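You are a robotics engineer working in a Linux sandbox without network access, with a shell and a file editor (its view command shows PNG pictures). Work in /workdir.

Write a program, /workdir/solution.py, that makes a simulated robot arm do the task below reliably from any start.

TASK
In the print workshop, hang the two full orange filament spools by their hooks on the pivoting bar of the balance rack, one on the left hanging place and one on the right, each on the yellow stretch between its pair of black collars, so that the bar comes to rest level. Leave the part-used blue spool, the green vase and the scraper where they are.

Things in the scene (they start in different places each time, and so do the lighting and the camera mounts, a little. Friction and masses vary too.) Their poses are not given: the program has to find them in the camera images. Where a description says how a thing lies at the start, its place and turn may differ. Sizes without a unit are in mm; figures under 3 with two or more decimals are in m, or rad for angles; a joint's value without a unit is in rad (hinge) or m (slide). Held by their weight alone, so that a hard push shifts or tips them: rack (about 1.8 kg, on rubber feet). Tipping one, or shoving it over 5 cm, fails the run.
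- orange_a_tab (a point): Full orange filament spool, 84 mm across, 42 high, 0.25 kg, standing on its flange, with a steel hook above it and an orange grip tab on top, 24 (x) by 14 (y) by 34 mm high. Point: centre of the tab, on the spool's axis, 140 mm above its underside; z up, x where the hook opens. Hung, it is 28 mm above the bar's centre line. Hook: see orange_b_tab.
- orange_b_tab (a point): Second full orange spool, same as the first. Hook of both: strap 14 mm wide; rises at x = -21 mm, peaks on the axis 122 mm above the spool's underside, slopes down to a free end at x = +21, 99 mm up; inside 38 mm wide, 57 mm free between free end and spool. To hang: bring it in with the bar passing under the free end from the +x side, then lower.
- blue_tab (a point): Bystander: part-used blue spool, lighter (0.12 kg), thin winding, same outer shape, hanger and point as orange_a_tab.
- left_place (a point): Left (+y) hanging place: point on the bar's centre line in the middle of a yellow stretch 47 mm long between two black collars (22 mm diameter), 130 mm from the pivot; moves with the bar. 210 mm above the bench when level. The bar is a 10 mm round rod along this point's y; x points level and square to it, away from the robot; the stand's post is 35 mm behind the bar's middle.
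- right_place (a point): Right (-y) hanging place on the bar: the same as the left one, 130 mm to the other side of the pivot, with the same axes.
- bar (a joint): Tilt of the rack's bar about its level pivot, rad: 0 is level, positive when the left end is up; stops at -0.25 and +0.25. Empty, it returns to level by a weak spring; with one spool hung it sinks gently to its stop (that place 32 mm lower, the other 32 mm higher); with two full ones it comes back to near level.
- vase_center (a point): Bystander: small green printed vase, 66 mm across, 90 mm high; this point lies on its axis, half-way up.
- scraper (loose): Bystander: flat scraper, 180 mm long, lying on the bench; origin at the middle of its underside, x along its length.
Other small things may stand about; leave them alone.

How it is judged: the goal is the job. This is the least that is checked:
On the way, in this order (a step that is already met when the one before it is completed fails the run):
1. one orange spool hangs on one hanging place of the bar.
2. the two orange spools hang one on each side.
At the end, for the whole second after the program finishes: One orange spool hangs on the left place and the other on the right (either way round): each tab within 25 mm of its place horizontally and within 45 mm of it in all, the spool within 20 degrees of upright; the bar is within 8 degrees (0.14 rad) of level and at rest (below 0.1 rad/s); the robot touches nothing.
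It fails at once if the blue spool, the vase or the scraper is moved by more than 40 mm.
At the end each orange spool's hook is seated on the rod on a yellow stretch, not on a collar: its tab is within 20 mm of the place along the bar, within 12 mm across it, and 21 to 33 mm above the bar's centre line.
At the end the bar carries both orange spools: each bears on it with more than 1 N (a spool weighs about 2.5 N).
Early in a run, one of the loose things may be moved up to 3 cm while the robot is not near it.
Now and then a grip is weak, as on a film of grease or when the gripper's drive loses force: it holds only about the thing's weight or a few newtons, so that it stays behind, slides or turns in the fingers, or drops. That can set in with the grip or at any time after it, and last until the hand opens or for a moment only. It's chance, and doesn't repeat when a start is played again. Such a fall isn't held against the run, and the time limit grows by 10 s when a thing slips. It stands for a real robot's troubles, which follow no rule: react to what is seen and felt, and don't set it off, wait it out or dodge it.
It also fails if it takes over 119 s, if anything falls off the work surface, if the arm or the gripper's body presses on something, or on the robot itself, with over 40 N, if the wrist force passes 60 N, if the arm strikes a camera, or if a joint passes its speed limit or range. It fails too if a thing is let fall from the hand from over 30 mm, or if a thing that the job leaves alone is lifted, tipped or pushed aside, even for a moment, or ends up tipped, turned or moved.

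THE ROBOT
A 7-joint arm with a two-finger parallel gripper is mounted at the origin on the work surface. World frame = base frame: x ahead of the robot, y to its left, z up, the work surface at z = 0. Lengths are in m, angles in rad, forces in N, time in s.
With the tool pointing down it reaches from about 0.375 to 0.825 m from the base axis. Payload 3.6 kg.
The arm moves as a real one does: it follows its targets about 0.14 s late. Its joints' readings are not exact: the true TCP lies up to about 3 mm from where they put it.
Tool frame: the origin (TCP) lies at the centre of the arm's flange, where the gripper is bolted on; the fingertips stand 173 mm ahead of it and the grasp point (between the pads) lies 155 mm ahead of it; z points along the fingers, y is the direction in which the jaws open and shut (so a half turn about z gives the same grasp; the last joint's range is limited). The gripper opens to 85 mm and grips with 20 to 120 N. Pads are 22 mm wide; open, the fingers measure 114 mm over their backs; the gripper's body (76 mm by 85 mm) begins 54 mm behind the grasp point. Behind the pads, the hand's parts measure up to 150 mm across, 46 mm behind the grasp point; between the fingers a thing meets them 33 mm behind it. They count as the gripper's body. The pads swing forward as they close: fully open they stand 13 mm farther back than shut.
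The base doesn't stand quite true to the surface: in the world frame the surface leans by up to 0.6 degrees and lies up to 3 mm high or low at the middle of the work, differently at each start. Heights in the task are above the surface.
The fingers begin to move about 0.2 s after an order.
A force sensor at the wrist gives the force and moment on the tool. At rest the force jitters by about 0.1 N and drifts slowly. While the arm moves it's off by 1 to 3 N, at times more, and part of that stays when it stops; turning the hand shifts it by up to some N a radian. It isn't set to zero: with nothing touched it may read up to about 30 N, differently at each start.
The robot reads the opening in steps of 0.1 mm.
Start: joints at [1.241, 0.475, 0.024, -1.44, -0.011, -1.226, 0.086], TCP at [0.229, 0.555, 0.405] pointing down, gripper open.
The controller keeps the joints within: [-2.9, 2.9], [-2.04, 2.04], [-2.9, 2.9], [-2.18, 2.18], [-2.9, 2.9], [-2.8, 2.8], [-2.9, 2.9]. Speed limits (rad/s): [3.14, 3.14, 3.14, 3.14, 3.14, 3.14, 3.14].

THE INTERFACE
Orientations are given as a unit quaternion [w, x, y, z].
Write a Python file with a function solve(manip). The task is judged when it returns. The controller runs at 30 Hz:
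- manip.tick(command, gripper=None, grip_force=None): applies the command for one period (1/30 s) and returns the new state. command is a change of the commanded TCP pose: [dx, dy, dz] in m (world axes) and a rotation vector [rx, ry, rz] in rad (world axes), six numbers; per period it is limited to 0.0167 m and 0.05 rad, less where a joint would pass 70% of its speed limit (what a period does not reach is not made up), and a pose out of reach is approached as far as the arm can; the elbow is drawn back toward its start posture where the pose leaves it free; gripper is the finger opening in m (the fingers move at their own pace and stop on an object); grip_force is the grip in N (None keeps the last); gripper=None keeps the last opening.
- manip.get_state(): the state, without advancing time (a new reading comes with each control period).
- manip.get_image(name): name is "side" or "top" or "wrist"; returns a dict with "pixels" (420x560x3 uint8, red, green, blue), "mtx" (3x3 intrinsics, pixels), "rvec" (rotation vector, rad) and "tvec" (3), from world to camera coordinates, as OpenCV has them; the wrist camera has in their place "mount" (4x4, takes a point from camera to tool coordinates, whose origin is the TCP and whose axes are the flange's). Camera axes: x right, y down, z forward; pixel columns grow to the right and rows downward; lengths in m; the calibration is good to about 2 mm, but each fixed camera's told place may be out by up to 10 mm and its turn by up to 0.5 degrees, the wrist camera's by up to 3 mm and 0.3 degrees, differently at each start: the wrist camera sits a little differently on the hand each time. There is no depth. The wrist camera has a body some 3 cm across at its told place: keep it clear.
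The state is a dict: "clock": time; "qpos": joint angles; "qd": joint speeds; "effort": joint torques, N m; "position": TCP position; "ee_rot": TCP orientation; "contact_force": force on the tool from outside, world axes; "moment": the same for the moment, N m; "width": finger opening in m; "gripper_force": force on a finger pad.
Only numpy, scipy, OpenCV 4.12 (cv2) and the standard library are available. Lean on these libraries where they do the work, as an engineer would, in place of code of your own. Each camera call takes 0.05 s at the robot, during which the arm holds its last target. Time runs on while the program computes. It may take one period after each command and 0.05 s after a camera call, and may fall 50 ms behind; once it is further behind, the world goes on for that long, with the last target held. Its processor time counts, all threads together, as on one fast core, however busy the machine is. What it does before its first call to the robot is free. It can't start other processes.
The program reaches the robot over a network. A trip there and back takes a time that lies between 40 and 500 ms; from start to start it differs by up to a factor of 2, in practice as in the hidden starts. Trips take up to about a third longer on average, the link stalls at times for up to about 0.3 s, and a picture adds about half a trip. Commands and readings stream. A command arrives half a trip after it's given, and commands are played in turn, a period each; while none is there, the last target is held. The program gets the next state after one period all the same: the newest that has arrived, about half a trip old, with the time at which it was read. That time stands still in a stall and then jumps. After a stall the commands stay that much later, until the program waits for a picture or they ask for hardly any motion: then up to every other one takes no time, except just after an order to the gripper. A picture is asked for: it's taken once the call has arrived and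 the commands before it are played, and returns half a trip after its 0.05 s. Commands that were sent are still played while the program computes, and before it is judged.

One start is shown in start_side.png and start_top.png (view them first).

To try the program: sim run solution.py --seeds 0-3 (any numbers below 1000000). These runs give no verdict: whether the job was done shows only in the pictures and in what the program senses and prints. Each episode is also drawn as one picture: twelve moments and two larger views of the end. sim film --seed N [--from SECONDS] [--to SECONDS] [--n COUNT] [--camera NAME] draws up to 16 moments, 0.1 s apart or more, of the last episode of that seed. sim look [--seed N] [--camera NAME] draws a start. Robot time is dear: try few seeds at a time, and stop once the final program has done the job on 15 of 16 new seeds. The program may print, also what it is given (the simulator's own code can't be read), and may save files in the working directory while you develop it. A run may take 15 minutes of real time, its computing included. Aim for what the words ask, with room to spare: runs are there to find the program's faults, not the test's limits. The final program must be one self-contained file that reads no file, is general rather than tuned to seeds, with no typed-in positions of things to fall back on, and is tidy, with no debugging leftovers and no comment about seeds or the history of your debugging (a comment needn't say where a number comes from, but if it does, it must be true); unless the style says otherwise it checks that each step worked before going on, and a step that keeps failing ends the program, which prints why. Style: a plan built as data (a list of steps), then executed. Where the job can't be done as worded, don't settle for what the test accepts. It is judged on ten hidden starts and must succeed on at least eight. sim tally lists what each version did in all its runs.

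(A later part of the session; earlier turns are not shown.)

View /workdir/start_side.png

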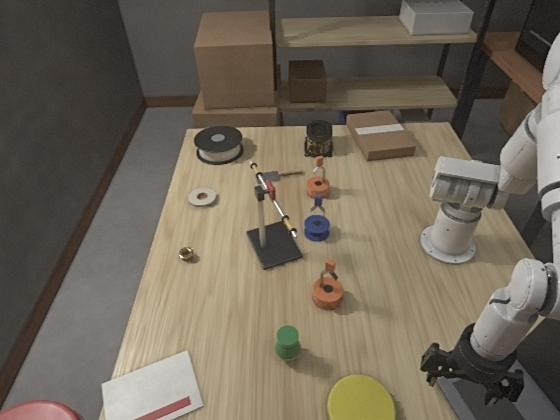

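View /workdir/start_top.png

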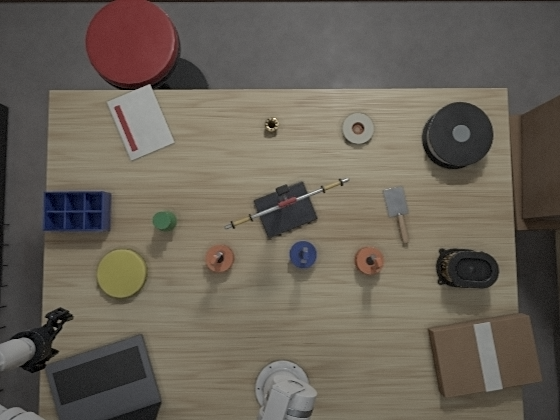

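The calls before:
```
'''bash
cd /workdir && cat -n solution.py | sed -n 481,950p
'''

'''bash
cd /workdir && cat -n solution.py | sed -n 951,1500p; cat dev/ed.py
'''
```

```text
   481	def riser_evidence(view, spool, hiders):
   482	    """Pixels that speak for the riser being where the pose has it, less those for a half turn.
   483	
   484	    The steel may mirror the flange closely, so three signs count: its colour
   485	    against the flange, its covering the dark hub, and its sharp edges.
   486	    """
   487	    window = view.window(draw_spool(spool, view), 2)
   488	    colours, unhidden = crop(view.log_colour, window), view.unhidden(window, hiders)
   489	    risers = [view.render(placed([(RISER, 1.0)], spool_frame(pose)), window) for pose in (spool, half_turned(spool))]
   490	
   491	    def visible(*shape):
   492	        parts = placed([*shape, *((points, 0.0) for points, _ in HEAD_SHAPE)], spool_frame(spool))
   493	        return cv2.erode(view.render(parts, window) * unhidden, np.ones((3, 3), np.uint8))
   494	
   495	    def unlike(region, alike, different):
   496	        """From -1 to 1: how much each pixel differs from the part of its region that no riser covers."""
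   497	        uncovered = (region > 0.9) & (cv2.dilate(sum(risers), np.ones((3, 3), np.uint8)) == 0)
   498	        if uncovered.sum() < 10:
   499	            return 0.0
   500	        contrast = np.abs(colours - np.median(colours[uncovered], axis=0)).max(2)
   501	        return region * (2 * ramp(contrast, alike, different) - 1)
   502	
   503	    flange = visible((cylinder(0.040, FLANGE_Z, FLANGE_Z), 1.0), (cylinder(0.0145, FLANGE_Z, FLANGE_Z), 0.0))
   504	    steel = 0.5 * np.maximum(unlike(flange, 0.06, 0.22), -0.5) + unlike(visible((HUB[0], 1.0)), 0.15, 0.35)
   505	    inner_flange, slopes = cv2.erode(flange, np.ones((3, 3), np.uint8)), gradient(colours)
   506	    scores = []
   507	    for riser in risers:
   508	        normals = gradient(riser)
   509	        outline = np.linalg.norm(normals, axis=-1)
   510	        step = np.abs(np.einsum("yxcd,yxd->yxc", slopes, normals)).max(2) / (outline + 1e-6)
   511	        scores.append((steel * riser + 3 * (2 * ramp(step, 0.012, 0.04) - 1) * outline * inner_flange).sum())
   512	    return float(scores[0] - scores[1])
   513	
   514	
   515	def fit_standing(view, guess, hiders):
   516	    """The best upright spool near a guess, whatever its turn."""
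   517	    guess = search(view, ORANGE_SPOOL, guess, 0.045)
   518	    fits = [fit(view, ORANGE_SPOOL, guess + [0, 0, 0, turn, 0, 0], [0.02, 0.02, 0, 3, 0, 0], hiders, (2.0,))
   519	            for turn in np.radians([-60, 0, 60])]
   520	    best = max(fits, key=lambda found: found.score)
   521	    return best if np.cos(best.pose[3] - guess[3]) > 0 else best._replace(pose=half_turned(best.pose))
   522	
   523	
   524	def fit_lying(view, near, hiders):
   525	    """The best spool on its side with its body near a point, whichever way it points."""
   526	    body = at_level(near[:3], SPOOL_RADIUS)
   527	    starts = [search(view, LYING_SPOOL, lying_at(body, direction), 0.04)
   528	              for direction in np.radians(np.arange(0, 360, 10))]
   529	    start = max(starts, key=lambda pose: fit(view, LYING_SPOOL, pose, np.zeros(6), hiders, ()).score)
   530	    return fit(view, LYING_SPOOL, start, LYING_SPREAD, hiders)
   531	
   532	
   533	class Floor:
   534	    """How far each spot of the bench is from anything on it, the orange spools aside."""
   535	
   536	    def __init__(self, view, spools):
   537	        self.view = view
   538	        self.scale = view.pixels_per_metre(view.at_height(view.size / 2, 0))
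   539	        bare = view.bare.astype(np.uint8)
   540	        for spool in spools:
   541	            cv2.circle(bare, view.project(spool).round().astype(int), int(0.062 * self.scale), 1, -1)
   542	        bare = cv2.morphologyEx(bare, cv2.MORPH_CLOSE, np.ones((3, 3), np.uint8))
   543	        self.distance = cv2.distanceTransform(bare, cv2.DIST_L2, 3) / self.scale
   544	
   545	    def room(self, points):
   546	        """Free bench around a spool standing under each point."""
   547	        pixels = np.clip(self.view.project(points * [1, 1, 0]), 0, self.view.size - 1).astype(int)
   548	        return self.distance[pixels[..., 1], pixels[..., 0]] - SPOOL_RADIUS
   549	
   550	
   551	# ---------------------------------------------------------------- planning
   552	# Obstacles are spheres, rows of [x, y, z, radius]. Costs are in metres of travel.
   553	
   554	first = itemgetter(0)
   555	
   556	
   557	def spheres(points, radius):
   558	    return np.c_[points, np.full(len(points), radius)]
   559	
   560	
   561	SPOOL_SPHERES = np.vstack([spheres(circle(0.022, 10) + (FLANGE_Z - 0.020) * UP, 0.022),
   562	                           spheres(np.outer([-0.080, -0.060, -0.040], UP), 0.024),
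   563	                           spheres(np.outer([-0.015, -0.005, 0.003], UP), 0.015)])
   564	VASE_SPHERES = spheres(np.vstack([circle(0.014, 6) + z * UP for z in (-0.025, 0, 0.028)]), 0.020)
   565	BAR_SPHERES = np.vstack([spheres(np.outer(np.linspace(-0.170, 0.170, 35), [0, 1, 0]), 0.007),
   566	                         spheres(np.array([points.mean(0) for points, _ in COLLARS]), 0.012),
   567	                         spheres(box([0, 0.015, 0.012], [0, 0, 0.014])[:4], 0.020)])
   568	STAND_SPHERES = spheres(np.outer(np.linspace(-0.20, 0.025, 12), UP) + [0.035, 0, 0], 0.020)
   569	COLLISION = 100.0
   570	LEG_COST = 0.2                           # for stopping and starting again
   571	WAYS_IN = ((0.10, False, 0.0), (0.07, False, 0.15), (0.115, True, 0.3))    # standoff, endwise, cost
   572	ANY_TAB_WIDTH = (0.011, 0.030)
   573	HANGING_TURNS = (np.pi / 2, -np.pi / 2)  # jaws across the bar: they centre the hook and miss the collars
   574	Grasp = namedtuple("Grasp", "pose turn widths force")    # turn: the hand's yaw against the spool's
   575	# facing: the hook's yaw against the rack's; endwise: the hook comes over the bar's end, not from beside it.
   576	Hang = namedtuple("Hang", "side facing standoff endwise")
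   577	
   578	
   579	def moved_spheres(local, matrix):
   580	    return np.c_[transform(matrix, local[:, :3]), local[:, 3]]
   581	
   582	
   583	def outside_distance(excess):
   584	    """Distance from a box, given how far a point exceeds its half sizes on each axis."""
   585	    return np.linalg.norm(np.maximum(excess, 0), axis=-1)
   586	
   587	
   588	def spool_clearance(tabs, obstacles):
   589	    """Gap between the obstacles and an upright spool with its tab at each point."""
   590	    offsets = obstacles[:, :3] - tabs[:, None]
   591	    radial, height = np.hypot(offsets[..., 0], offsets[..., 1]), offsets[..., 2]
   592	    gaps = [outside_distance(np.stack([radial - radius, np.maximum(low - height, height - high)], -1))
   593	            for radius, low, high in ((SPOOL_RADIUS, -TAB_HEIGHT, FLANGE_Z), (0.024, FLANGE_Z, TAB_HALF[2]))]
   594	    return (np.min(gaps, axis=0) - obstacles[:, 3]).min(1)
   595	
   596	
   597	def hand_clearance(points, pose, width, obstacles):
   598	    """Gap between the obstacles and the hand, turned as in `pose`, with its grasp point at each point."""
   599	    local = (obstacles[:, :3] - points[:, None]) @ hand_rotation(pose).as_matrix() + GRASP_Z * UP
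   600	    gaps = [outside_distance(np.abs(local - centre) - half) for half, centre in HAND_BOXES + finger_boxes(width)]
   601	    return (np.min(gaps, axis=0) - obstacles[:, 3]).min(1)
   602	
   603	
   604	def sampled(corners, spacing=0.012):
   605	    return np.vstack([np.linspace(a[:3], b[:3], 2 + int(np.linalg.norm(b[:3] - a[:3]) / spacing))
   606	                      for a, b in zip(corners, corners[1:])])
   607	
   608	
   609	def crowding(gaps, least=0.005):
   610	    """Cost of passing with these gaps: small when they are wide, prohibitive below `least`."""
   611	    tightness = ramp(gaps, 0.045, 0) ** 2
   612	    return 0.04 * tightness.sum() + 4 * tightness.max() ** 2 + COLLISION * (gaps.min() < least)
   613	
   614	
   615	class Scene:
   616	    """What is known of the bench, and the choices made from it."""
   617	
   618	    def __init__(self):
   619	        self.rack = None
   620	        self.floor = None
   621	        self.bystanders = []     # [model, pose]
   622	        self.loose = []          # orange spools on the bench, but for the one being handled
   623	        self.hung = {}           # side: spool
   624	
   625	    def obstacles(self, rack=True, loose=True):
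   626	        groups = [np.array([[0.0, 0.0, 0.1, 0.12]])]    # the robot's base
   627	        for model, pose in self.bystanders:
   628	            groups.append((VASE_SPHERES if model is VASE else SPOOL_SPHERES) + np.r_[pose[:3], 0])
   629	        for spool in [*(self.loose if loose else []), *self.hung.values()]:
   630	            groups.append(moved_spheres(SPOOL_SPHERES, spool_frame(spool)))
   631	        if rack:
   632	            groups.append(moved_spheres(BAR_SPHERES, bar_frame(self.rack)))
   633	            groups.append(moved_spheres(STAND_SPHERES, stand_frame(self.rack)))
   634	        return np.vstack(groups)
   635	
   636	    def hook_offset(self, side):
   637	        """(across, along) the bar from the middle of a place to the hook that hangs there."""
   638	        return transform(np.linalg.inv(bar_frame(self.rack)), seat_of(self.hung[side]))[:2] - [0, side * PLACE_Y]
   639	
   640	    def bar_parts(self):
   641	        return placed(ROD + COLLARS, bar_frame(self.rack))
   642	
   643	    def hiders(self, view):
   644	        """Parts that may stand between a camera and the spool being handled."""
   645	        others = [*self.loose, *self.hung.values(), *(pose for model, pose in self.bystanders if model is not VASE)]
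   646	        return self.bar_parts() + [part for pose in others for part in draw_spool(pose, view)]
   647	
   648	    def track(self, view):
   649	        """Follow the standing things that a close view shows, in case they were moved."""
   650	        standing = [*self.bystanders, *([ORANGE_SPOOL, pose] for pose in self.loose)]
   651	        for model, pose in standing:
   652	            if view.shows(pose[:3], 30) and view.shows(pose[:3] * [1, 1, 0], 50):
   653	                spread = np.r_[0.02, 0.02, np.zeros(len(pose) - 2)]
   654	                found = fit(view, model, search(view, model, pose, 0.04), spread, self.bar_parts(), (2.0,))
   655	                if found.match > 0.75:
   656	                    pose[:] = found.pose
   657	
   658	    def viewpoint(self, spool, preferred):
   659	        """Hand pose for a slanting look at a spool, past the rack, from near a preferred bearing."""
   660	        obstacles, yaw = self.obstacles(), bearing(spool)
   661	        options = []
   662	        for angle in np.radians([-90, -60, -30, 0, 30, 60, 90]):
   663	            eye = spool[:3] + 0.15 * heading(yaw + angle) + 0.02 * heading(yaw)
   664	            pose = hand_pose(at_level(eye, SAFE_HEIGHT) - CAMERA_X * heading(yaw), yaw)
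   665	            sight = sampled([at_level(spool[:3], 0.08), at_level(eye, SAFE_HEIGHT + 0.124)])
   666	            gap = (np.linalg.norm(obstacles[:, :3] - sight[:, None], axis=2) - obstacles[:, 3]).min()
   667	            cost = ramp(gap, 0.05, 0) + 0.3 * abs(np.sin(yaw + angle - preferred)) + COLLISION * (not reachable(pose))
   668	            options.append((cost, pose))
   669	        return min(options, key=first)[1]
   670	
   671	    def entry_cost(self, pose):
   672	        """Cost of bringing the open hand down to a grasp, or up from it."""
   673	        corners = [*entry_path(pose), pose]
   674	        if not all(map(reachable, corners)):
   675	            return COLLISION
   676	        parts = transform(flange_frame(pose), np.vstack([box(half, centre) for half, centre in HAND_BOXES]))
   677	        low_over_things = abs(pose[4]) > 1 and (self.floor.room(parts[parts[:, 2] < 0.13]) < 0.02 - SPOOL_RADIUS).any()
   678	        return crowding(hand_clearance(sampled(corners), pose, OPENING, self.obstacles())) + 2 * low_over_things
   679	
   680	    def hanging_grasps(self, spool):
   681	        """(cost, grasp) for each free way straight down to a standing spool's tab, across its width."""
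   682	        for turn in HANGING_TURNS:
   683	            pose = hand_pose(spool[:3] + GRIP_ABOVE_TAB * UP, spool[3] + turn)
   684	            if (cost := self.entry_cost(pose)) < COLLISION:
   685	                yield cost, Grasp(pose, turn, (0.020, 0.028), GRIP_FORCE)
   686	
   687	    def any_grasps(self, spool):
   688	        """(cost, grasp) for each free way to a standing spool's tab, from any side and at any lean."""
   689	        for turn, lean in product(np.radians(np.arange(0, 360, 22.5)), (0, 0.45, -0.45, 0.8, -0.8, 1.05, -1.05, 1.3, -1.3)):
   690	            pose = hand_pose(spool[:3], spool[3] + turn, lean)
   691	            if (cost := self.entry_cost(pose) + 0.5 * abs(lean) + 0.4 * abs(np.sin(2 * turn))) < COLLISION:
   692	                yield cost, Grasp(pose, turn, ANY_TAB_WIDTH, GRIP_FORCE)
   693	
   694	    def held_cost(self, spool, grasp, hands):
   695	        """Cost of taking a spool, however it is held, through hand poses."""
   696	        if not all(map(reachable, hands)):
   697	            return COLLISION
   698	        obstacles, gaps = self.obstacles(), []
   699	        in_hand = np.linalg.inv(flange_frame(grasp.pose)) @ spool_frame(spool)
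   700	        for hand in hands:
   701	            own = moved_spheres(SPOOL_SPHERES, flange_frame(hand) @ in_hand)
   702	            gaps.append(min(hand_clearance(hand[None, :3], hand, grasp.widths[1], obstacles)[0],
   703	                            (cdist(own[:, :3], obstacles[:, :3]) - own[:, 3:] - obstacles[:, 3]).min()))
   704	        return crowding(np.array(gaps), least=min(0.005, gaps[0] - 0.001))
   705	
   706	    def lying_grasps(self, spool):
   707	        """(cost, grasp) for each free way to a lying spool's tab, leaning in from beyond it."""
   708	        for lean, turn in product((0.8, 0.55, 0.3, 0.0), (0.0, np.pi)):
   709	            pose = hand_pose(spool[:3], spool[3] + turn, -np.cos(turn) * lean)
   710	            if (cost := self.entry_cost(pose) + 0.8 - lean) < COLLISION:
   711	                yield cost, Grasp(pose, turn, ANY_TAB_WIDTH, RIGHTING_FORCE)
   712	
   713	    def landing(self, high, lean):
   714	        """Hand pose, with a given lean, that stands the raised spool on free bench, or None."""
   715	        obstacles, options = self.obstacles(), []
   716	        spots = transform(stand_frame(self.rack), list(product((-0.14, -0.20, -0.26), np.linspace(-0.3, 0.3, 9), (0,))))
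   717	        for spot in spots:
   718	            tab = at_level(spot, TAB_HEIGHT + 0.001)
   719	            if self.floor.room(tab) > 0.01 and reachable(hand_pose(tab, bearing(tab))):
   720	                cost = crowding(spool_clearance(sampled([tab, at_level(tab, SWING_HEIGHT)]), obstacles))
   721	                for yaw in np.radians(np.arange(0, 360, 30)):
   722	                    pose = hand_pose(tab, yaw, lean)
< truncated lines 243-250 >
... 730	            if not reachable(pose) or (self.floor.room(low_parts[low_parts[:, 2] < 0.22]) < 0).any():
   731	                continue
   732	            cost += self.entry_cost(pose) + crowding(hand_clearance(sampled([pose, above]), pose, OPENING, obstacles))
   733	            if cost < best_cost and all(map(reachable, np.linspace(high, above, 10))):
   734	                best_cost, best = cost, pose
   735	        return best
   736	
   737	    def choose_righting(self, spool):
   738	        """(grasp, hand poses) that raise a lying spool, swing it upright and stand it down, or None."""
   739	        for _, grasp in sorted(self.lying_grasps(spool), key=first):
   740	            lifted, lifts = shifted(grasp.pose, FIRST_LIFT * UP), []
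   741	            for shift in np.vstack([np.zeros(3), circle(0.05, 8), circle(0.10, 8)]):
   742	                out = shifted(lifted, shift)
   743	                high = at_level(out, SWING_HEIGHT)
   744	                cost = self.held_cost(spool, grasp, [*np.linspace(lifted, out, 4), *np.linspace(out, high, 14)])
   745	                lifts.append((cost + 3 * np.linalg.norm(shift), out, high))
   746	            cost, out, high = min(lifts, key=first)
   747	            down = self.landing(high, high[4] + np.cos(grasp.turn) * np.pi / 2) if cost < COLLISION else None
   748	            if down is not None:
   749	                return grasp, [lifted, out, high, at_level(down, SWING_HEIGHT), down]
   750	        return None
   751	
   752	    def choose_turn(self, spool):
   753	        """(grasp, change of hand pose) that turn a lying spool, held by its rims, to free its tab; or None."""
   754	        body, options = body_of(spool), []
   755	        grasps = []
   756	        for turn, lean in product(HANGING_TURNS, (0.0, 0.4, -0.4)):
   757	            pose = backed_off(hand_pose(body, spool[3] + turn, lean), SPOOL_RADIUS + 0.002)
   758	            if (cost := self.entry_cost(pose) + abs(lean)) < COLLISION:
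   759	                grasps.append((cost, Grasp(pose, turn, (0.037, 0.046), GRIP_FORCE)))
   760	        for shift, swing in product(np.vstack([np.zeros(3), circle(0.05, 6), circle(0.10, 6)]), np.arange(-3, 4) * 0.6):
   761	            if self.floor.room(body + shift) > 0:
   762	                options += [(cost + 5 * np.linalg.norm(shift) + 0.2 * abs(swing), grasp, np.r_[shift, swing, 0])
   763	                            for cost, grasp in grasps]
   764	        for _, grasp, change in sorted(options, key=first):
   765	            lifted = shifted(grasp.pose, SLIDE_LIFT * UP)
   766	            turned = moved_with(spool, grasp.pose, grasp.pose + change)
   767	            if (any(cost < 2 for cost, _ in self.lying_grasps(turned))
   768	                    and self.held_cost(spool, grasp, np.linspace(lifted, lifted + change, 10)) < COLLISION
   769	                    and self.entry_cost(grasp.pose + change) < COLLISION and self.choose_righting(turned)):
   770	                return grasp, change
   771	        return None
   772	
   773	    def hang_path(self, hang, along, start_tilt, end_tilt):
   774	        """Places of the hook's seat: beside the bar, around it, on it, and down with it."""
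   775	        place = on_bar(self.rack, along, start_tilt)
   776	        opening = heading(self.rack[3] + hang.facing)
   777	        if hang.endwise:    # keep the riser a little farther from the collar
   778	            place = place - 0.005 * opening
   779	            beside = on_bar(self.rack, along + hang.side * hang.standoff, start_tilt) - 0.005 * opening
   780	        else:
   781	            beside = place - hang.standoff * opening
   782	        sinking = [on_bar(self.rack, along, tilt) for tilt in np.linspace(start_tilt, end_tilt, 4)]
   783	        return [beside + THREAD_RISE * UP, place + THREAD_RISE * UP, *sinking]
   784	
   785	    def hangs(self, side, second):
   786	        """(cost, hang) for bringing a hook to one place from the front, from behind or over the end."""
   787	        obstacles = self.obstacles(rack=False, loose=second == bool(self.hung))
   788	        tilts = (side * BAR_STOP, 0.0) if second else (0.0, -side * BAR_STOP)
   789	        for facing, (standoff, endwise, effort) in product((0.0, np.pi), WAYS_IN):
   790	            hang = Hang(side, facing, standoff, endwise)
   791	            tabs = sampled(self.hang_path(hang, side * PLACE_Y, *tilts)) + HUNG_HEIGHT * UP
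   792	            cost = crowding(spool_clearance(tabs, obstacles)) + 0.1 * facing + effort
   793	            if reachable(hand_pose(at_level(tabs[0], CLEAR_HEIGHT), bearing(tabs[0]))):
   794	                yield cost, hang
   795	
   796	    def choose_hang(self, spool):
   797	        """The cheapest pair of a grasp and a way to the bar, or None."""
   798	        grasps = list(self.hanging_grasps(spool))
   799	        options = []
   800	        for side in set(SIDES) - set(self.hung):
   801	            later = 0.0
   802	            for other in self.loose:
   803	                later = np.linalg.norm(other[:2] - on_bar(self.rack, -side * PLACE_Y, 0)[:2])
   804	                later += min(cost for cost, _ in self.hangs(-side, True))
   805	            for (grasp_cost, grasp), (hang_cost, hang) in product(grasps, self.hangs(side, bool(self.hung))):
   806	                beside = self.hang_path(hang, side * PLACE_Y, self.rack[4], 0)[0]
   807	                goal = hand_pose(beside + (HUNG_HEIGHT + GRIP_ABOVE_TAB) * UP, self.rack[3] + hang.facing + grasp.turn)
   808	                twist = abs(goal[3] - grasp.pose[3]) + abs(grasp.pose[3] - bearing(grasp.pose))
   809	                camera_sees_bar = not hang.endwise or side * np.sin(hang.facing + grasp.turn) < 0
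   810	                if reachable(goal) and camera_sees_bar and hang_cost < COLLISION:
   811	                    options.append((grasp_cost + hang_cost + 0.05 * twist + later, grasp, hang, goal))
   812	        best_cost, best = np.inf, None
   813	        for cost, grasp, hang, goal in sorted(options, key=first):
   814	            if cost + np.linalg.norm(goal[:2] - spool[:2]) + LEG_COST < best_cost:
   815	                carry_cost, _ = self.carry_path(shifted(grasp.pose, FIRST_LIFT * UP), goal)
   816	                if carry_cost < COLLISION and cost + carry_cost < best_cost:
   817	                    best_cost, best = cost + carry_cost, (grasp, hang)
   818	        return best
   819	
   820	    def low_move_cost(self, corners, pose):
   821	        """Cost of taking a just lifted spool through these grasp points without turning the hand."""
   822	        points, obstacles = sampled(corners), self.obstacles()
   823	        gaps = np.minimum(spool_clearance(points - GRIP_ABOVE_TAB * UP, obstacles),
   824	                          hand_clearance(points, pose, 2 * TAB_HALF[0], obstacles))
   825	        cost = crowding(gaps, least=min(0.005, gaps[0] - 0.001)) + np.linalg.norm(corners[-1][:2] - pose[:2])
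   826	        low = points[(points[:, 2] < pose[2] + 0.02) & (np.linalg.norm(points[:, :2] - pose[:2], axis=1) > 0.01)]
   827	        return cost + 0.05 * (self.floor.room(low) < 0).sum() + COLLISION * (not all(map(reachable, corners)))
   828	
   829	    def choose_slide(self, spool):
   830	        """(grasp, change of hand pose) that slide a hemmed-in spool to bare bench with room around it; or None."""
   831	        spots = []
   832	        for shift in np.vstack([circle(radius, 12) for radius in (0.05, 0.085, 0.12, 0.16)]):
   833	            if self.floor.room(spool[:3] + shift) > 0.008:
   834	                # The spool may turn in the fingers, so it is to have room whichever way it ends up.
   835	                room = max(min((cost for cost, _ in self.hanging_grasps(shifted(spool, shift) + [0, 0, 0, turn, 0, 0])),
   836	                               default=COLLISION) for turn in (0, np.pi / 2))
   837	                way = sampled([spool, shifted(spool, shift)])[2:]
   838	                spots.append((room + 3 * np.linalg.norm(shift) + 0.3 * (self.floor.room(way) < -0.01).sum(), shift))
   839	        options = [(grasp_cost + spot_cost, grasp, np.r_[shift, 0, 0])
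   840	                   for (grasp_cost, grasp), (spot_cost, shift) in product(self.any_grasps(spool), spots)]
   841	        best_cost, best = COLLISION, None
   842	        for cost, grasp, change in sorted(options, key=first)[:150]:
   843	            if cost < best_cost:
   844	                lifted = shifted(grasp.pose, SLIDE_LIFT * UP)
   845	                cost += self.held_cost(spool, grasp, [grasp.pose, *np.linspace(lifted, lifted + change, 8)])
   846	                if (cost := cost + self.entry_cost(grasp.pose + change)) < best_cost:
   847	                    best_cost, best = cost, (grasp, change)
   848	        return best
   849	
   850	    def level_route(self, start, goal):
   851	        """(cost, corners) of the best way for a carried spool between two grasp points of one height."""
   852	        obstacles = self.obstacles()
   853	        around = [(x, y, 0) for x, y in [*product((-0.12, -0.24), (-0.29, -0.13, 0, 0.13, 0.29)),
   854	                                         *product((0.11,), (-0.29, 0.29))]]
   855	        vias = [at_level(point, goal[2]) for point in transform(stand_frame(self.rack), around)]
   856	        nodes = [start, goal, *(via for via in vias if reachable(hand_pose(via, bearing(via))))]
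   857	        costs = np.zeros((len(nodes), len(nodes)))
   858	        for i, j in combinations(range(len(nodes)), 2):
   859	            points = sampled([nodes[i], nodes[j]])
   860	            gaps = spool_clearance(points - GRIP_ABOVE_TAB * UP, obstacles)
   861	            over_things = 0.015 * (self.floor.room(points) < 0).sum()
   862	            costs[i, j] = LEG_COST + np.linalg.norm(nodes[i] - nodes[j]) + crowding(gaps) + over_things
   863	        totals, previous = dijkstra(costs, directed=False, indices=1, return_predecessors=True)
   864	        route = [0]
   865	        while route[-1] != 1:
   866	            route.append(previous[route[-1]])
   867	        return totals[0], [nodes[i] for i in route]
   868	
   869	    def carry_path(self, start, goal):
   870	        """(cost, hand poses) that take a just lifted spool out from under the bar, up, and over to `goal`."""
   871	        options = []
   872	        for height in {goal[2], max(goal[2], CLEAR_HEIGHT + GRIP_ABOVE_TAB)}:
   873	            exits = [[shifted(start, shift), at_level(shifted(start, shift), height)]
   874	                     for shift in np.vstack([np.zeros(3), circle(0.035, 8), circle(0.07, 8)])]
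   875	            costs = [self.low_move_cost([start, *corners], start) + 0.1 * (index > 0)
   876	                     for index, corners in enumerate(exits)]
   877	            low, high = exits[int(np.argmin(costs))]
   878	            cost, route = self.level_route(high[:3], at_level(goal[:3], height))
   879	            lengths = np.cumsum(np.linalg.norm(np.diff(route, axis=0), axis=1) + 1e-6)
   880	            turning = [np.r_[point, start[3:] + (goal[3:] - start[3:]) * length / lengths[-1]]
   881	                       for point, length in zip(route[1:], lengths)]
   882	            options.append((min(costs) + cost + 2 * (height - goal[2]), [low, high, *turning, goal]))
   883	        return min(options, key=first)
   884	
   885	
   886	def entry_path(pose):
   887	    """Hand poses from the safe height down to where the last look before a grasp is taken."""
   888	    far = backed_off(pose, 0.13 if pose[4] else 0.06)
   889	    return [at_safe_height(far), far, backed_off(pose, 0.06)]
   890	
   891	
   892	# --------------------------------------------------------------------- arm
   893	
   894	class Arm:
   895	    """Smooth, guarded moves of the hand, and pictures taken at rest."""
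   896	
   897	    def __init__(self, manip):
   898	        self.manip = manip
   899	        self.state = manip.get_state()
   900	        self.holding = False
   901	        self.pose = np.zeros(5)
   902	        self.synchronise()
   903	
   904	    def measured_flange(self):
   905	        return frame(Rotation.from_quat(self.state["ee_rot"], scalar_first=True), self.state["position"])
   906	
   907	    def synchronise(self):
   908	        """At rest, take the measured pose as the one that the next move starts from."""
   909	        self.flange = self.measured_flange()
   910	        jaw_axis, finger_axis = self.flange[:3, 1], self.flange[:3, 2]
   911	        yaw = bearing(jaw_axis) + np.pi / 2
   912	        lean = np.arctan2(finger_axis @ heading(yaw), -finger_axis[2])
   913	        self.pose = hand_pose(transform(self.flange, GRASP_Z * UP), yaw, lean)
   914	
   915	    def tick(self, command=(0,) * 6, **gripper):
   916	        self.state = self.manip.tick(np.asarray(command, float), **gripper)
   917	        if self.holding and self.state["width"] < 0.010:
   918	            self.holding = False
   919	            raise SpoolLost("the spool slid out of the fingers")
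   920	
   921	    def wait(self, seconds):
   922	        for _ in range(round(seconds * RATE)):
   923	            self.tick()
   924	
   925	    def move(self, corners, speed, max_force=15.0):
   926	        """Go through the corners in one smooth motion; stop if the hand meets something."""
   927	        corners = np.array([self.pose, *corners])
   928	        legs = np.abs(np.diff(corners, axis=0))
   929	        paces = np.maximum(np.linalg.norm(legs[:, :3], axis=1) / speed, legs[:, 3:].max(1) / TURN_SPEED)
   930	        knots = np.r_[0, np.cumsum(paces + 1e-6)]
   931	        phase = np.linspace(0, 1, int(RATE * (1.57 * knots[-1] + 0.3)) + 1)[1:]
   932	        resting_force = self.state["contact_force"]
   933	        for progress in knots[-1] * (1 - np.cos(np.pi * phase)) / 2:
   934	            self.pose = np.array([np.interp(progress, knots, column) for column in corners.T])
   935	            flange = flange_frame(self.pose)
   936	            turn = Rotation.from_matrix(flange[:3, :3] @ self.flange[:3, :3].T).as_rotvec()
   937	            command, self.flange = np.r_[flange[:3, 3] - self.flange[:3, 3], turn], flange
   938	            self.tick(command)
   939	            force = np.linalg.norm(np.subtract(self.state["contact_force"], resting_force))
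   940	            drift = 6.0 * abs(self.pose[3] - corners[0, 3])    # turning the hand shifts the reading
   941	            require(force < max_force + drift, f"the hand met a force of {force:.0f} N")
   942	
   943	    def visit(self, poses, speed, max_force=15.0):
   944	        """Go to each pose in turn, stopping at each."""
   945	        for pose in poses:
   946	            if np.abs(pose - self.pose).max() > 0.003:
   947	                self.move([pose], speed, max_force)
   948	
   949	    def travel(self, pose):
   950	        """Rise to the safe height if need be, then cross to a pose."""
```

```text
   951	        if self.pose[2] < at_safe_height(self.pose)[2] - 0.01:
   952	            self.visit([at_safe_height(self.pose)], FAST)
   953	        self.visit([pose], FAST)
   954	
   955	    def settle(self):
   956	        """Come to rest, so that the next move makes up for whatever the last one fell short."""
   957	        self.wait(0.4)
   958	        for _ in range(2 * RATE):
   959	            if self.at_rest():
   960	                break
   961	            self.tick()
   962	        self.synchronise()
   963	
   964	    def at_rest(self):
   965	        return np.abs(self.state["qd"]).max() < 0.06
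   966	
   967	    def close(self, force):
   968	        """Shut the fingers and return the opening at which they stop."""
   969	        self.tick(gripper=0.0, grip_force=force)
   970	        width, since = self.state["width"], self.state["clock"]
   971	        for _ in range(3 * RATE):
   972	            self.tick()
   973	            if abs(self.state["width"] - width) > 0.0004:
   974	                width, since = self.state["width"], self.state["clock"]
   975	            elif width < OPENING - 0.01 and self.state["clock"] - since > 0.2:
   976	                break
   977	        return width
   978	
   979	    def grips_firmly(self):
   980	        return self.state["gripper_force"] > GRIP_FORCE / 2
   981	
   982	    def feel_grip(self):
   983	        require(self.grips_firmly(), f"the grip is weak ({self.state['gripper_force']:.0f} N)", BadGrip)
   984	
   985	    def open(self):
   986	        self.holding = False
   987	        for _ in range(3 * RATE):
   988	            self.tick(gripper=OPENING)
   989	            if self.state["width"] > OPENING - 0.008:
   990	                return
   991	        raise StepFailed("the fingers did not open")
   992	
   993	    def look(self):
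   994	        """A wrist view, taken once the arm has come to rest."""
   995	        self.wait(0.4)
   996	        for _ in range(4):
   997	            image = self.manip.get_image("wrist")
   998	            self.tick()
   999	            if self.at_rest():
  1000	                break
  1001	        self.synchronise()
  1002	        fingers = [(box(half, centre), 1.0) for half, centre in finger_boxes(self.state["width"])]
  1003	        return View(image, self.flange @ image["mount"], placed(fingers, self.flange))
  1004	
  1005	    def look_from_top(self):
  1006	        image = self.manip.get_image("top")
  1007	        to_camera = frame(Rotation.from_rotvec(np.ravel(image["rvec"])), np.ravel(image["tvec"]))
  1008	        return View(image, np.linalg.inv(to_camera))
  1009	
  1010	
  1011	# ------------------------------------------------------------------- steps
  1012	
  1013	class Job:
  1014	    """The steps, and what they hand on to each other."""
  1015	
  1016	    SURE_OF_RISER = 120      # pixels of evidence
  1017	
  1018	    def __init__(self, manip):
  1019	        self.arm = Arm(manip)
  1020	        self.scene = Scene()
  1021	        self.parked = self.arm.pose.copy()
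  1022	        self.spool = None        # the spool being handled
  1023	        self.in_hand = None      # its frame in the flange's, as last seen
  1024	        self.as_gripped = None   # the same when the fingers closed
  1025	        self.evidence = 0.0      # for the way its hook opens
  1026	        self.resting = None      # its pose once it is set down
  1027	        self.grasp = self.hang = self.slide = self.righting = None
  1028	        self.trail = []          # hand poses since the grip, for the way back
  1029	
  1030	    # Looking.
  1031	
  1032	    def survey(self):
  1033	        """Find everything in the top view, with the arm out of the way."""
  1034	        arm, scene = self.arm, self.scene
  1035	        if np.linalg.norm(arm.pose[:2] - self.parked[:2]) > 0.05:
  1036	            arm.travel(at_safe_height(self.parked))
  1037	        view = arm.look_from_top()
  1038	        if scene.rack is None:
  1039	            scene.rack = find_rack(view)
  1040	        require(scene.rack is not None, "the rack is not in the top view", SpoolLost)
  1041	        flange_height = TAB_HEIGHT + FLANGE_Z
  1042	        discs = find_discs(view, "orange", SPOOL_RADIUS, flange_height, 2)
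  1043	        require(len(discs) == 2, "the top view does not show two orange spools", SpoolLost)
  1044	        self.spool, self.evidence = None, 0.0
  1045	        scene.loose = [standing_at(disc) for disc in discs]
  1046	        scene.floor = Floor(view, discs)
  1047	        scene.bystanders = (
  1048	            [[BLUE_SPOOL, standing_at(disc)] for disc in find_discs(view, "blue", SPOOL_RADIUS, flange_height, 2)]
  1049	            + [[VASE, at_level(disc, VASE_HEIGHT / 2)] for disc in find_discs(view, "green", 0.03, 0.06, 2)])
  1050	
  1051	    def hung_spool(self, view, side):
  1052	        """The spool that hangs at a place, or None."""
  1053	        rack, fits = self.scene.rack, []
  1054	        for tilt in (0.0, -side * BAR_STOP):
  1055	            guess = np.r_[on_bar(rack, side * PLACE_Y, tilt) + HUNG_HEIGHT * UP, rack[3], 0, 0]
  1056	            parts = placed(ROD + COLLARS, bar_frame(np.r_[rack[:4], tilt]))
  1057	            guess = search(view, ORANGE_SPOOL, guess, 0.02)
  1058	            fits.append(fit(view, ORANGE_SPOOL, guess, [0.01, 0.02, 0.02, 0.1, 0.1, 0.1], parts))
  1059	        best = max(fits, key=lambda found: found.match)
  1060	        across, along, height = transform(np.linalg.inv(stand_frame(rack)), seat_of(best.pose))
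  1061	        there = abs(across) < 0.02 and abs(along - side * PLACE_Y) < 0.04 and abs(height) < 0.05
  1062	        return best.pose if there and best.match > 0.75 else None
  1063	
  1064	    def measure_rack(self):
  1065	        """From above the bar, measure its pose and see what hangs on it."""
  1066	        arm, scene = self.arm, self.scene
  1067	        above = at_level(scene.rack[:3], 0.355) + 0.015 * heading(scene.rack[3])
  1068	        arm.travel(hand_pose(above, scene.rack[3]))
  1069	        view = arm.look()
  1070	        scene.hung = {side: spool for side in SIDES if (spool := self.hung_spool(view, side)) is not None}
  1071	        if not scene.hung:
  1072	            guess = search(view, BAR, np.r_[scene.rack[:4], 0.0], 0.04, scene.rack[:3])
  1073	            spread = [0.02, 0.02, 0.005, 0.1, 0.005]
  1074	        elif len(scene.hung) == 1:
  1075	            guess = np.r_[scene.rack[:4], -sum(scene.hung) * BAR_STOP]
  1076	            spread = [0.005, 0.005, 0.002, 0.02, 0]
  1077	        else:
  1078	            guess = np.r_[scene.rack[:4], (scene.hung[1][2] - scene.hung[-1][2]) / (2 * PLACE_Y)]
  1079	            spread = [0.005, 0.005, 0.002, 0.02, 0.03]
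  1080	        heads = [part for spool in scene.hung.values() for part in placed(HEAD_SHAPE, spool_frame(spool))]
  1081	        found = fit(view, BAR, guess, spread, heads)
  1082	        require(found.match > 0.4, "the yellow stretches are not where they were expected", SpoolLost)
  1083	        scene.rack = found.pose
  1084	        for side, spool in scene.hung.items():    # one view tells a spool's height less well than the bar does
  1085	            seat = seat_of(spool)
  1086	            on_rod = view.at_height(view.project(seat), on_bar(scene.rack, side * PLACE_Y, scene.rack[4])[2])
  1087	            scene.hung[side] = shifted(spool, on_rod - seat)
  1088	        while len(scene.loose) + len(scene.hung) > 2:
  1089	            gaps = [min(np.linalg.norm(spool[:2] - hung[:2]) for hung in scene.hung.values()) for spool in scene.loose]
  1090	            scene.loose.pop(int(np.argmin(gaps)))
  1091	        scene.track(view)
  1092	
  1093	    def see_spool(self, view, guess):
  1094	        """Fit the standing spool in a view and add to the evidence for the way its hook opens."""
  1095	        hiders = self.scene.hiders(view)
  1096	        found = fit(view, ORANGE_SPOOL, guess, [0.01, 0.01, 0.004, 0.5, 0.05, 0.05], hiders)
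  1097	        require(found.match > 0.85, "no upright spool is where it was expected", SpoolLost)
  1098	        self.spool = found.pose
  1099	        self.evidence += riser_evidence(view, self.spool, hiders)
  1100	        if self.evidence < 0:
  1101	            self.spool, self.evidence = half_turned(self.spool), -self.evidence
  1102	
  1103	    def inspect(self):
  1104	        """Take on the loose spool nearest to the bar; find its pose and the way its hook opens."""
  1105	        arm, scene = self.arm, self.scene
  1106	        if self.spool is None:
  1107	            bar = moved_spheres(BAR_SPHERES, bar_frame(scene.rack))[:, :2]
  1108	            gaps = [np.linalg.norm(bar - spool[:2], axis=1).min() for spool in scene.loose]
  1109	            self.spool = scene.loose.pop(int(np.argmin(gaps)))
  1110	        elif self.spool[5] > 1:    # last seen on its side
  1111	            self.spool = standing_at(body_of(self.spool))
  1112	        preferred = bearing(self.spool)
  1113	        for slant in (0.9, -0.9, 0.3):
  1114	            arm.travel(scene.viewpoint(self.spool, preferred))
  1115	            view = arm.look()
  1116	            scene.track(view)
  1117	            standing = fit_standing(view, self.spool, scene.hiders(view))
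  1118	            if standing.match < 0.92:
  1119	                lying = fit_lying(view, self.spool, scene.hiders(view))
  1120	                if lying.match > 0.75 and lying.score > standing.score:
  1121	                    self.spool = lying.pose
  1122	                    raise Toppled("the spool lies on its side")
  1123	            self.see_spool(view, standing.pose)
  1124	            if self.evidence > self.SURE_OF_RISER:
  1125	                return
  1126	            preferred = self.spool[3] + slant
  1127	        raise StepFailed("cannot tell which way the hook opens")
  1128	
  1129	    def see_held(self, view, play=0.001):
  1130	        """Measure the held spool; return how far its hook has shifted in the hand since the last look."""
  1131	        expected = spool_pose(self.arm.flange @ self.in_hand)
  1132	        found = fit(view, ORANGE_SPOOL, expected, [play, play, 0.02, 0.1, 0.1, 0.1], self.scene.hiders(view))
  1133	        require(found.match > 0.75, "the spool is not in the hand as it was gripped", BadGrip)
  1134	        self.spool = found.pose
  1135	        self.in_hand = np.linalg.inv(self.arm.flange) @ spool_frame(self.spool)
  1136	        return np.linalg.norm(seat_of(self.spool) - seat_of(expected))
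  1137	
  1138	    def sunk(self):
  1139	        """How far the spool has slid down in the fingers."""
  1140	        return self.in_hand[2, 3] - self.as_gripped[2, 3]
  1141	
  1142	    def see_place(self, view, reach):
  1143	        """Measure the hanging place next to the held hook, and return its point."""
  1144	        scene, along = self.scene, self.hang.side * PLACE_Y
  1145	        guess = scene.rack
  1146	        if reach:
  1147	            guess = search(view, BAR, guess, reach, on_bar(guess, along, guess[4]))
  1148	        found = fit(view, BAR, guess, [0.01, 0.01, 0, 0, 0], placed(HEAD_SHAPE, spool_frame(self.spool)))
  1149	        require(found.match > 0.4, "the yellow stretch is not by the hook")
  1150	        scene.rack = found.pose
  1151	        return on_bar(scene.rack, along, scene.rack[4])
  1152	
  1153	    # Picking up.
  1154	
  1155	    def plan_hang(self):
  1156	        choice = self.scene.choose_hang(self.spool)
  1157	        require(choice is not None, "no free way to grip and hang the spool where it stands", NoRoom)
  1158	        self.grasp, self.hang = choice
  1159	
  1160	    def plan_slide(self):
  1161	        choice = self.scene.choose_slide(self.spool)
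  1162	        require(choice is not None, "the hand cannot get at the spool's tab", Stuck)
  1163	        self.grasp, self.slide = choice
  1164	
  1165	    def take_other_spool(self):
  1166	        """Leave this spool for later: hanging the other one raises the end of the bar above it."""
  1167	        require(self.scene.loose, "the last spool cannot be reached", SpoolLost)
  1168	        self.scene.loose.append(self.spool)
  1169	        self.spool = self.scene.loose.pop(0)
  1170	
  1171	    def plan_righting(self):
  1172	        """Look at the lying spool from over its tab, and choose how to stand it up."""
  1173	        self.arm.travel(self.scene.viewpoint(self.spool, self.spool[3] + np.pi / 2))
  1174	        view = self.arm.look()
  1175	        guess = search(view, LYING_SPOOL, self.spool, 0.04)
  1176	        found = fit(view, LYING_SPOOL, guess, LYING_SPREAD, self.scene.hiders(view))
  1177	        require(found.match > 0.75, "the lying spool is not where it was seen", SpoolLost)
  1178	        self.spool = found.pose
  1179	        choice = self.scene.choose_righting(self.spool)
  1180	        require(choice is not None, "no free way to stand the spool up as it lies", TabBlocked)
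  1181	        self.grasp, self.righting = choice
  1182	
  1183	    def plan_turn(self):
  1184	        choice = self.scene.choose_turn(self.spool)
  1185	        require(choice is not None, "the hand cannot get at the lying spool", SpoolLost)
  1186	        self.grasp, self.slide = choice
  1187	
  1188	    def approach(self):
  1189	        """Bring the open hand to just short of the tab."""
  1190	        above, *down = entry_path(self.grasp.pose)
  1191	        self.arm.tick(gripper=OPENING)
  1192	        self.arm.travel(above)
  1193	        self.arm.visit(down, CARRY)
  1194	
  1195	    def aim(self):
  1196	        """Correct the grasp from a close look."""
  1197	        planned = self.spool
  1198	        self.see_spool(self.arm.look(), planned)
  1199	        offset, turn = self.spool[:3] - planned[:3], wrap(self.spool[3] - planned[3])
  1200	        require(np.linalg.norm(offset) < 0.015 and abs(turn) < 0.4, "the close look disagrees with the first")
  1201	        self.grasp = self.grasp._replace(pose=self.grasp.pose + np.r_[offset, turn, 0])
  1202	
  1203	    def grip(self):
  1204	        arm, (narrowest, widest) = self.arm, self.grasp.widths
  1205	        arm.move([self.grasp.pose], GENTLE, max_force=10.0)
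  1206	        arm.wait(0.1)
  1207	        width = arm.close(self.grasp.force)
  1208	        if narrowest < width < widest and not arm.grips_firmly():
  1209	            print(f"{arm.state['clock']:.1f} s, grip: it feels weak, gripping again")
  1210	            arm.open()
  1211	            width = arm.close(self.grasp.force)
  1212	        require(narrowest < width < widest, f"the fingers stopped at {1000 * width:.0f} mm, not on the tab")
  1213	        arm.holding = True
  1214	        self.in_hand = self.as_gripped = np.linalg.inv(arm.flange) @ spool_frame(self.spool)
  1215	        self.resting, self.trail = self.spool, [self.grasp.pose]
  1216	        arm.feel_grip()
  1217	
  1218	    def lift(self):
  1219	        """Raise the spool a little and see that it came along."""
  1220	        lifted = shifted(self.grasp.pose, FIRST_LIFT * UP)
  1221	        self.arm.move([lifted], GENTLE, max_force=30.0)    # the closing pads press it onto the bench
  1222	        slip = self.see_held(self.arm.look(), 0.004)
  1223	        require(slip < 0.007, f"the spool slipped {1000 * slip:.0f} mm as it was lifted", BadGrip)
  1224	        self.arm.feel_grip()
  1225	        self.trail.append(lifted)
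  1226	
  1227	    def slide_aside(self):
  1228	        """Carry the spool low to where it has more room, to be set down there."""
  1229	        pose = self.grasp.pose + self.slide
  1230	        self.arm.move([shifted(self.grasp.pose, SLIDE_LIFT * UP)], GENTLE, max_force=30.0)
  1231	        self.arm.move([shifted(pose, SLIDE_LIFT * UP)], GENTLE, max_force=30.0)
  1232	        self.resting, self.trail = moved_with(self.resting, self.grasp.pose, pose), [pose]
  1233	
  1234	    def settle(self):
  1235	        self.arm.settle()
  1236	
  1237	    def stand_up(self):
  1238	        """Raise the lying spool and swing it upright over the chosen spot, to be set down there."""
  1239	        arm = self.arm
  1240	        lifted, *swing, down = self.righting
  1241	        arm.move([lifted], GENTLE, max_force=30.0)
  1242	        arm.feel_grip()
  1243	        self.follow([lifted, *swing, shifted(down, 0.03 * UP)], CARRY)
  1244	        arm.settle()
  1245	        self.resting, self.trail = standing_at(down), [down]
  1246	
  1247	    # Hanging.
  1248	
  1249	    def seat_path(self):
  1250	        """Hand poses that take the held hook along the chosen way onto the bar."""
  1251	        scene, side = self.scene, self.hang.side
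  1252	        along, end_tilt = side * (PLACE_Y - SLIDE_ALLOWANCE), -side * RELEASE_TILT
  1253	        if scene.hung:    # mirror the first spool, for balance
  1254	            along, end_tilt = side * PLACE_Y - np.clip(scene.hook_offset(-side)[1], -0.009, 0.009), 0.0
  1255	        path = scene.hang_path(self.hang, along, scene.rack[4], end_tilt)
  1256	        twist = self.hang.facing + self.grasp.turn
  1257	        leans = np.r_[0, 0, np.linspace(0, HANGING_LEAN * end_tilt * np.sin(twist), len(path) - 2)]
  1258	        hands = [hand_pose(path[0], scene.rack[3] + twist, lean) for lean in leans]
  1259	        return [shifted(hand, point - transform(flange_frame(hand) @ self.in_hand, -HUNG_HEIGHT * UP))
  1260	                for hand, point in zip(hands, path)]
  1261	
  1262	    def follow(self, poses, speed):
  1263	        """Visit poses, noting each on the trail."""
  1264	        for pose in poses:
  1265	            self.arm.visit([pose], speed)
  1266	            self.trail.append(pose)
  1267	
  1268	    def carry(self):
  1269	        cost, path = self.scene.carry_path(self.arm.pose, self.seat_path()[0])
  1270	        require(cost < COLLISION, "no free way to carry the spool to the bar")
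  1271	        self.follow(path, CARRY)
  1272	
  1273	    def line_up(self):
  1274	        """Measure hook and bar in one picture, so that the camera's errors cancel."""
  1275	        arm, scene = self.arm, self.scene
  1276	        view = arm.look()
  1277	        self.see_held(view)
  1278	        require(self.sunk() < 0.012, f"the spool has slid {1000 * self.sunk():.0f} mm down in the fingers", BadGrip)
  1279	        require(np.hypot(*self.spool[4:]) < 0.15, "the spool has turned in the fingers", BadGrip)
  1280	        require(self.evidence + riser_evidence(view, self.spool, scene.bar_parts()) > self.SURE_OF_RISER / 2,
  1281	                "the hook seems to open the wrong way")
  1282	        self.see_place(view, 0.035)
  1283	        self.follow(self.seat_path()[:1], GENTLE)
  1284	
  1285	    def thread(self):
  1286	        """Pass the hook's free end over the bar and see that the bar is inside."""
  1287	        around = self.seat_path()[1]
  1288	        self.arm.move([around], GENTLE, max_force=7.0)
  1289	        self.trail.append(around)
  1290	        view = self.arm.look()
  1291	        self.see_held(view)
  1292	        place = self.see_place(view, 0)
  1293	        across, _, height = transform(np.linalg.inv(spool_frame(self.spool)), place)
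  1294	        require(abs(across) < 0.013 and FLANGE_Z < height < HOOK_PEAK_Z, "the bar is not inside the hook")
  1295	
  1296	    def lower(self):
  1297	        """Seat the hook and ride the bar down: nearly to its stop, or back to level."""
  1298	        on, *down = self.seat_path()[2:]
  1299	        self.arm.move([shifted(on, 0.015 * UP), on, *down], SLOW, max_force=10.0)
  1300	        self.arm.wait(0.3)
  1301	
  1302	    def release(self):
  1303	        self.arm.open()
  1304	        self.spool, self.evidence = None, 0.0
  1305	
  1306	    def check_hung(self):
  1307	        """No spool is missing, and each hook on the bar sits on its yellow stretch."""
  1308	        scene = self.scene
  1309	        require(len(scene.hung) + len(scene.loose) == 2, "the spool does not hang on the bar", SpoolLost)
  1310	        for side in scene.hung:
  1311	            across, along = scene.hook_offset(side)
  1312	            require(abs(along) < 0.020 and abs(across) < 0.010,
  1313	                    f"the {SIDES[side]} hook is not seated on its yellow stretch", SpoolLost)
  1314	
  1315	    def check_level(self):
  1316	        """Both spools hang and the bar has come to rest level."""
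  1317	        for _ in range(5):
  1318	            before = self.scene.rack[4]
  1319	            self.arm.wait(0.5)
  1320	            self.measure_rack()
  1321	            if abs(self.scene.rack[4] - before) < 0.015:
  1322	                break
  1323	        self.check_hung()
  1324	        tilt = self.scene.rack[4]
  1325	        require(abs(tilt) < 0.12, f"the bar rests {np.degrees(tilt):.0f} degrees off level", SpoolLost)
  1326	        offsets = ", ".join(f"{name} {1000 * self.scene.hook_offset(side)[1]:+.0f} mm" for side, name in SIDES.items())
  1327	        print(f"Both spools hang ({offsets} along the bar), {np.degrees(tilt):.1f} degrees off level.")
  1328	
  1329	    # Recovery.
  1330	
  1331	    def set_down(self):
  1332	        """If the spool is still in the hand, take it back along the trail and stand it down."""
  1333	        arm = self.arm
  1334	        if not arm.holding:
  1335	            return
  1336	        lowest, *way = self.trail
  1337	        sunk = max(self.sunk(), 0)
  1338	        arm.visit([shifted(pose, sunk * UP) for pose in reversed(way)], CARRY)
  1339	        self.spool = self.resting
  1340	        arm.move([shifted(lowest, (sunk + 0.001) * UP)], SLOW, max_force=20.0)
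  1341	
  1342	    def withdraw(self):
  1343	        """Open the hand and leave by the way that is known to be free."""
  1344	        arm = self.arm
  1345	        arm.open()
  1346	        if abs(arm.pose[4]) > 0.1:
  1347	            arm.visit([backed_off(arm.pose, 0.13)], CARRY)
  1348	        arm.visit([at_level(arm.pose, max(arm.pose[2] + 0.03, at_safe_height(arm.pose)[2]))], CARRY)
  1349	
  1350	    def doubt_spool(self):
  1351	        self.evidence = 0.0
  1352	
  1353	
  1354	# -------------------------------------------------------------------- plan
  1355	
  1356	FIND_ALL = [Job.survey, Job.measure_rack]
  1357	HANG_ONE = [Job.inspect, Job.plan_hang, Job.approach, Job.aim, Job.grip, Job.lift, Job.carry, Job.line_up,
  1358	            Job.thread, Job.lower, Job.release, Job.withdraw, Job.measure_rack, Job.check_hung]
  1359	TAKE_HOLD = [Job.approach, Job.settle, Job.grip]
  1360	LET_GO = [Job.set_down, Job.withdraw]
  1361	STAND_UP = [Job.doubt_spool, Job.plan_righting, *TAKE_HOLD, Job.stand_up, *LET_GO]
  1362	RECOVERY = {
  1363	    BadGrip: LET_GO,
  1364	    StepFailed: [*LET_GO, Job.doubt_spool],
  1365	    SpoolLost: [*LET_GO, *FIND_ALL],
  1366	    NoRoom: [Job.doubt_spool, Job.plan_slide, *TAKE_HOLD, Job.slide_aside, *LET_GO],
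  1367	    Stuck: [Job.take_other_spool],
  1368	    Toppled: STAND_UP,
  1369	    TabBlocked: [Job.plan_turn, *TAKE_HOLD, Job.slide_aside, *LET_GO, *STAND_UP],
  1370	}
  1371	
  1372	
  1373	def remaining_plan(job):
  1374	    """The steps that are still to do, given what hangs on the bar."""
  1375	    steps = HANG_ONE * (2 - len(job.scene.hung)) + [Job.check_level]
  1376	    inspected = job.evidence > job.SURE_OF_RISER
  1377	    return steps[1:] if inspected else steps
  1378	
  1379	
  1380	def execute(job, steps, failures):
  1381	    """Run a list of steps; return the recovery steps if one fails, else an empty list."""
  1382	    for step in steps:
  1383	        try:
  1384	            step(job)
  1385	        except StepFailed as failure:
  1386	            failures[step, type(failure)] += 1
  1387	            print(f"{job.arm.state['clock']:.1f} s, {step.__name__}: {failure}")
  1388	            if failures[step, type(failure)] >= MAX_FAILURES:
  1389	                raise StepFailed(f"step '{step.__name__}' keeps failing: {failure}") from failure
  1390	            return RECOVERY[type(failure)]
  1391	    return []
  1392	
  1393	
  1394	def solve(manip):
  1395	    job, failures = Job(manip), Counter()
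  1396	    preparation = FIND_ALL
  1397	    try:
  1398	        while preparation:
  1399	            preparation = execute(job, preparation, failures) or execute(job, remaining_plan(job), failures)
  1400	    except StepFailed as failure:
  1401	        print(f"Giving up: {failure}")
s=open('solution.py').read()
def rep(a,b):
    global s
    assert s.count(a)==1,(s.count(a),a); s=s.replace(a,b)
def between(a,b,new):
    global s
    i=s.index(a); j=s.index(b,i); s=s[:i]+new+s[j:]
def save(): open('solution.py','w').write(s)
```

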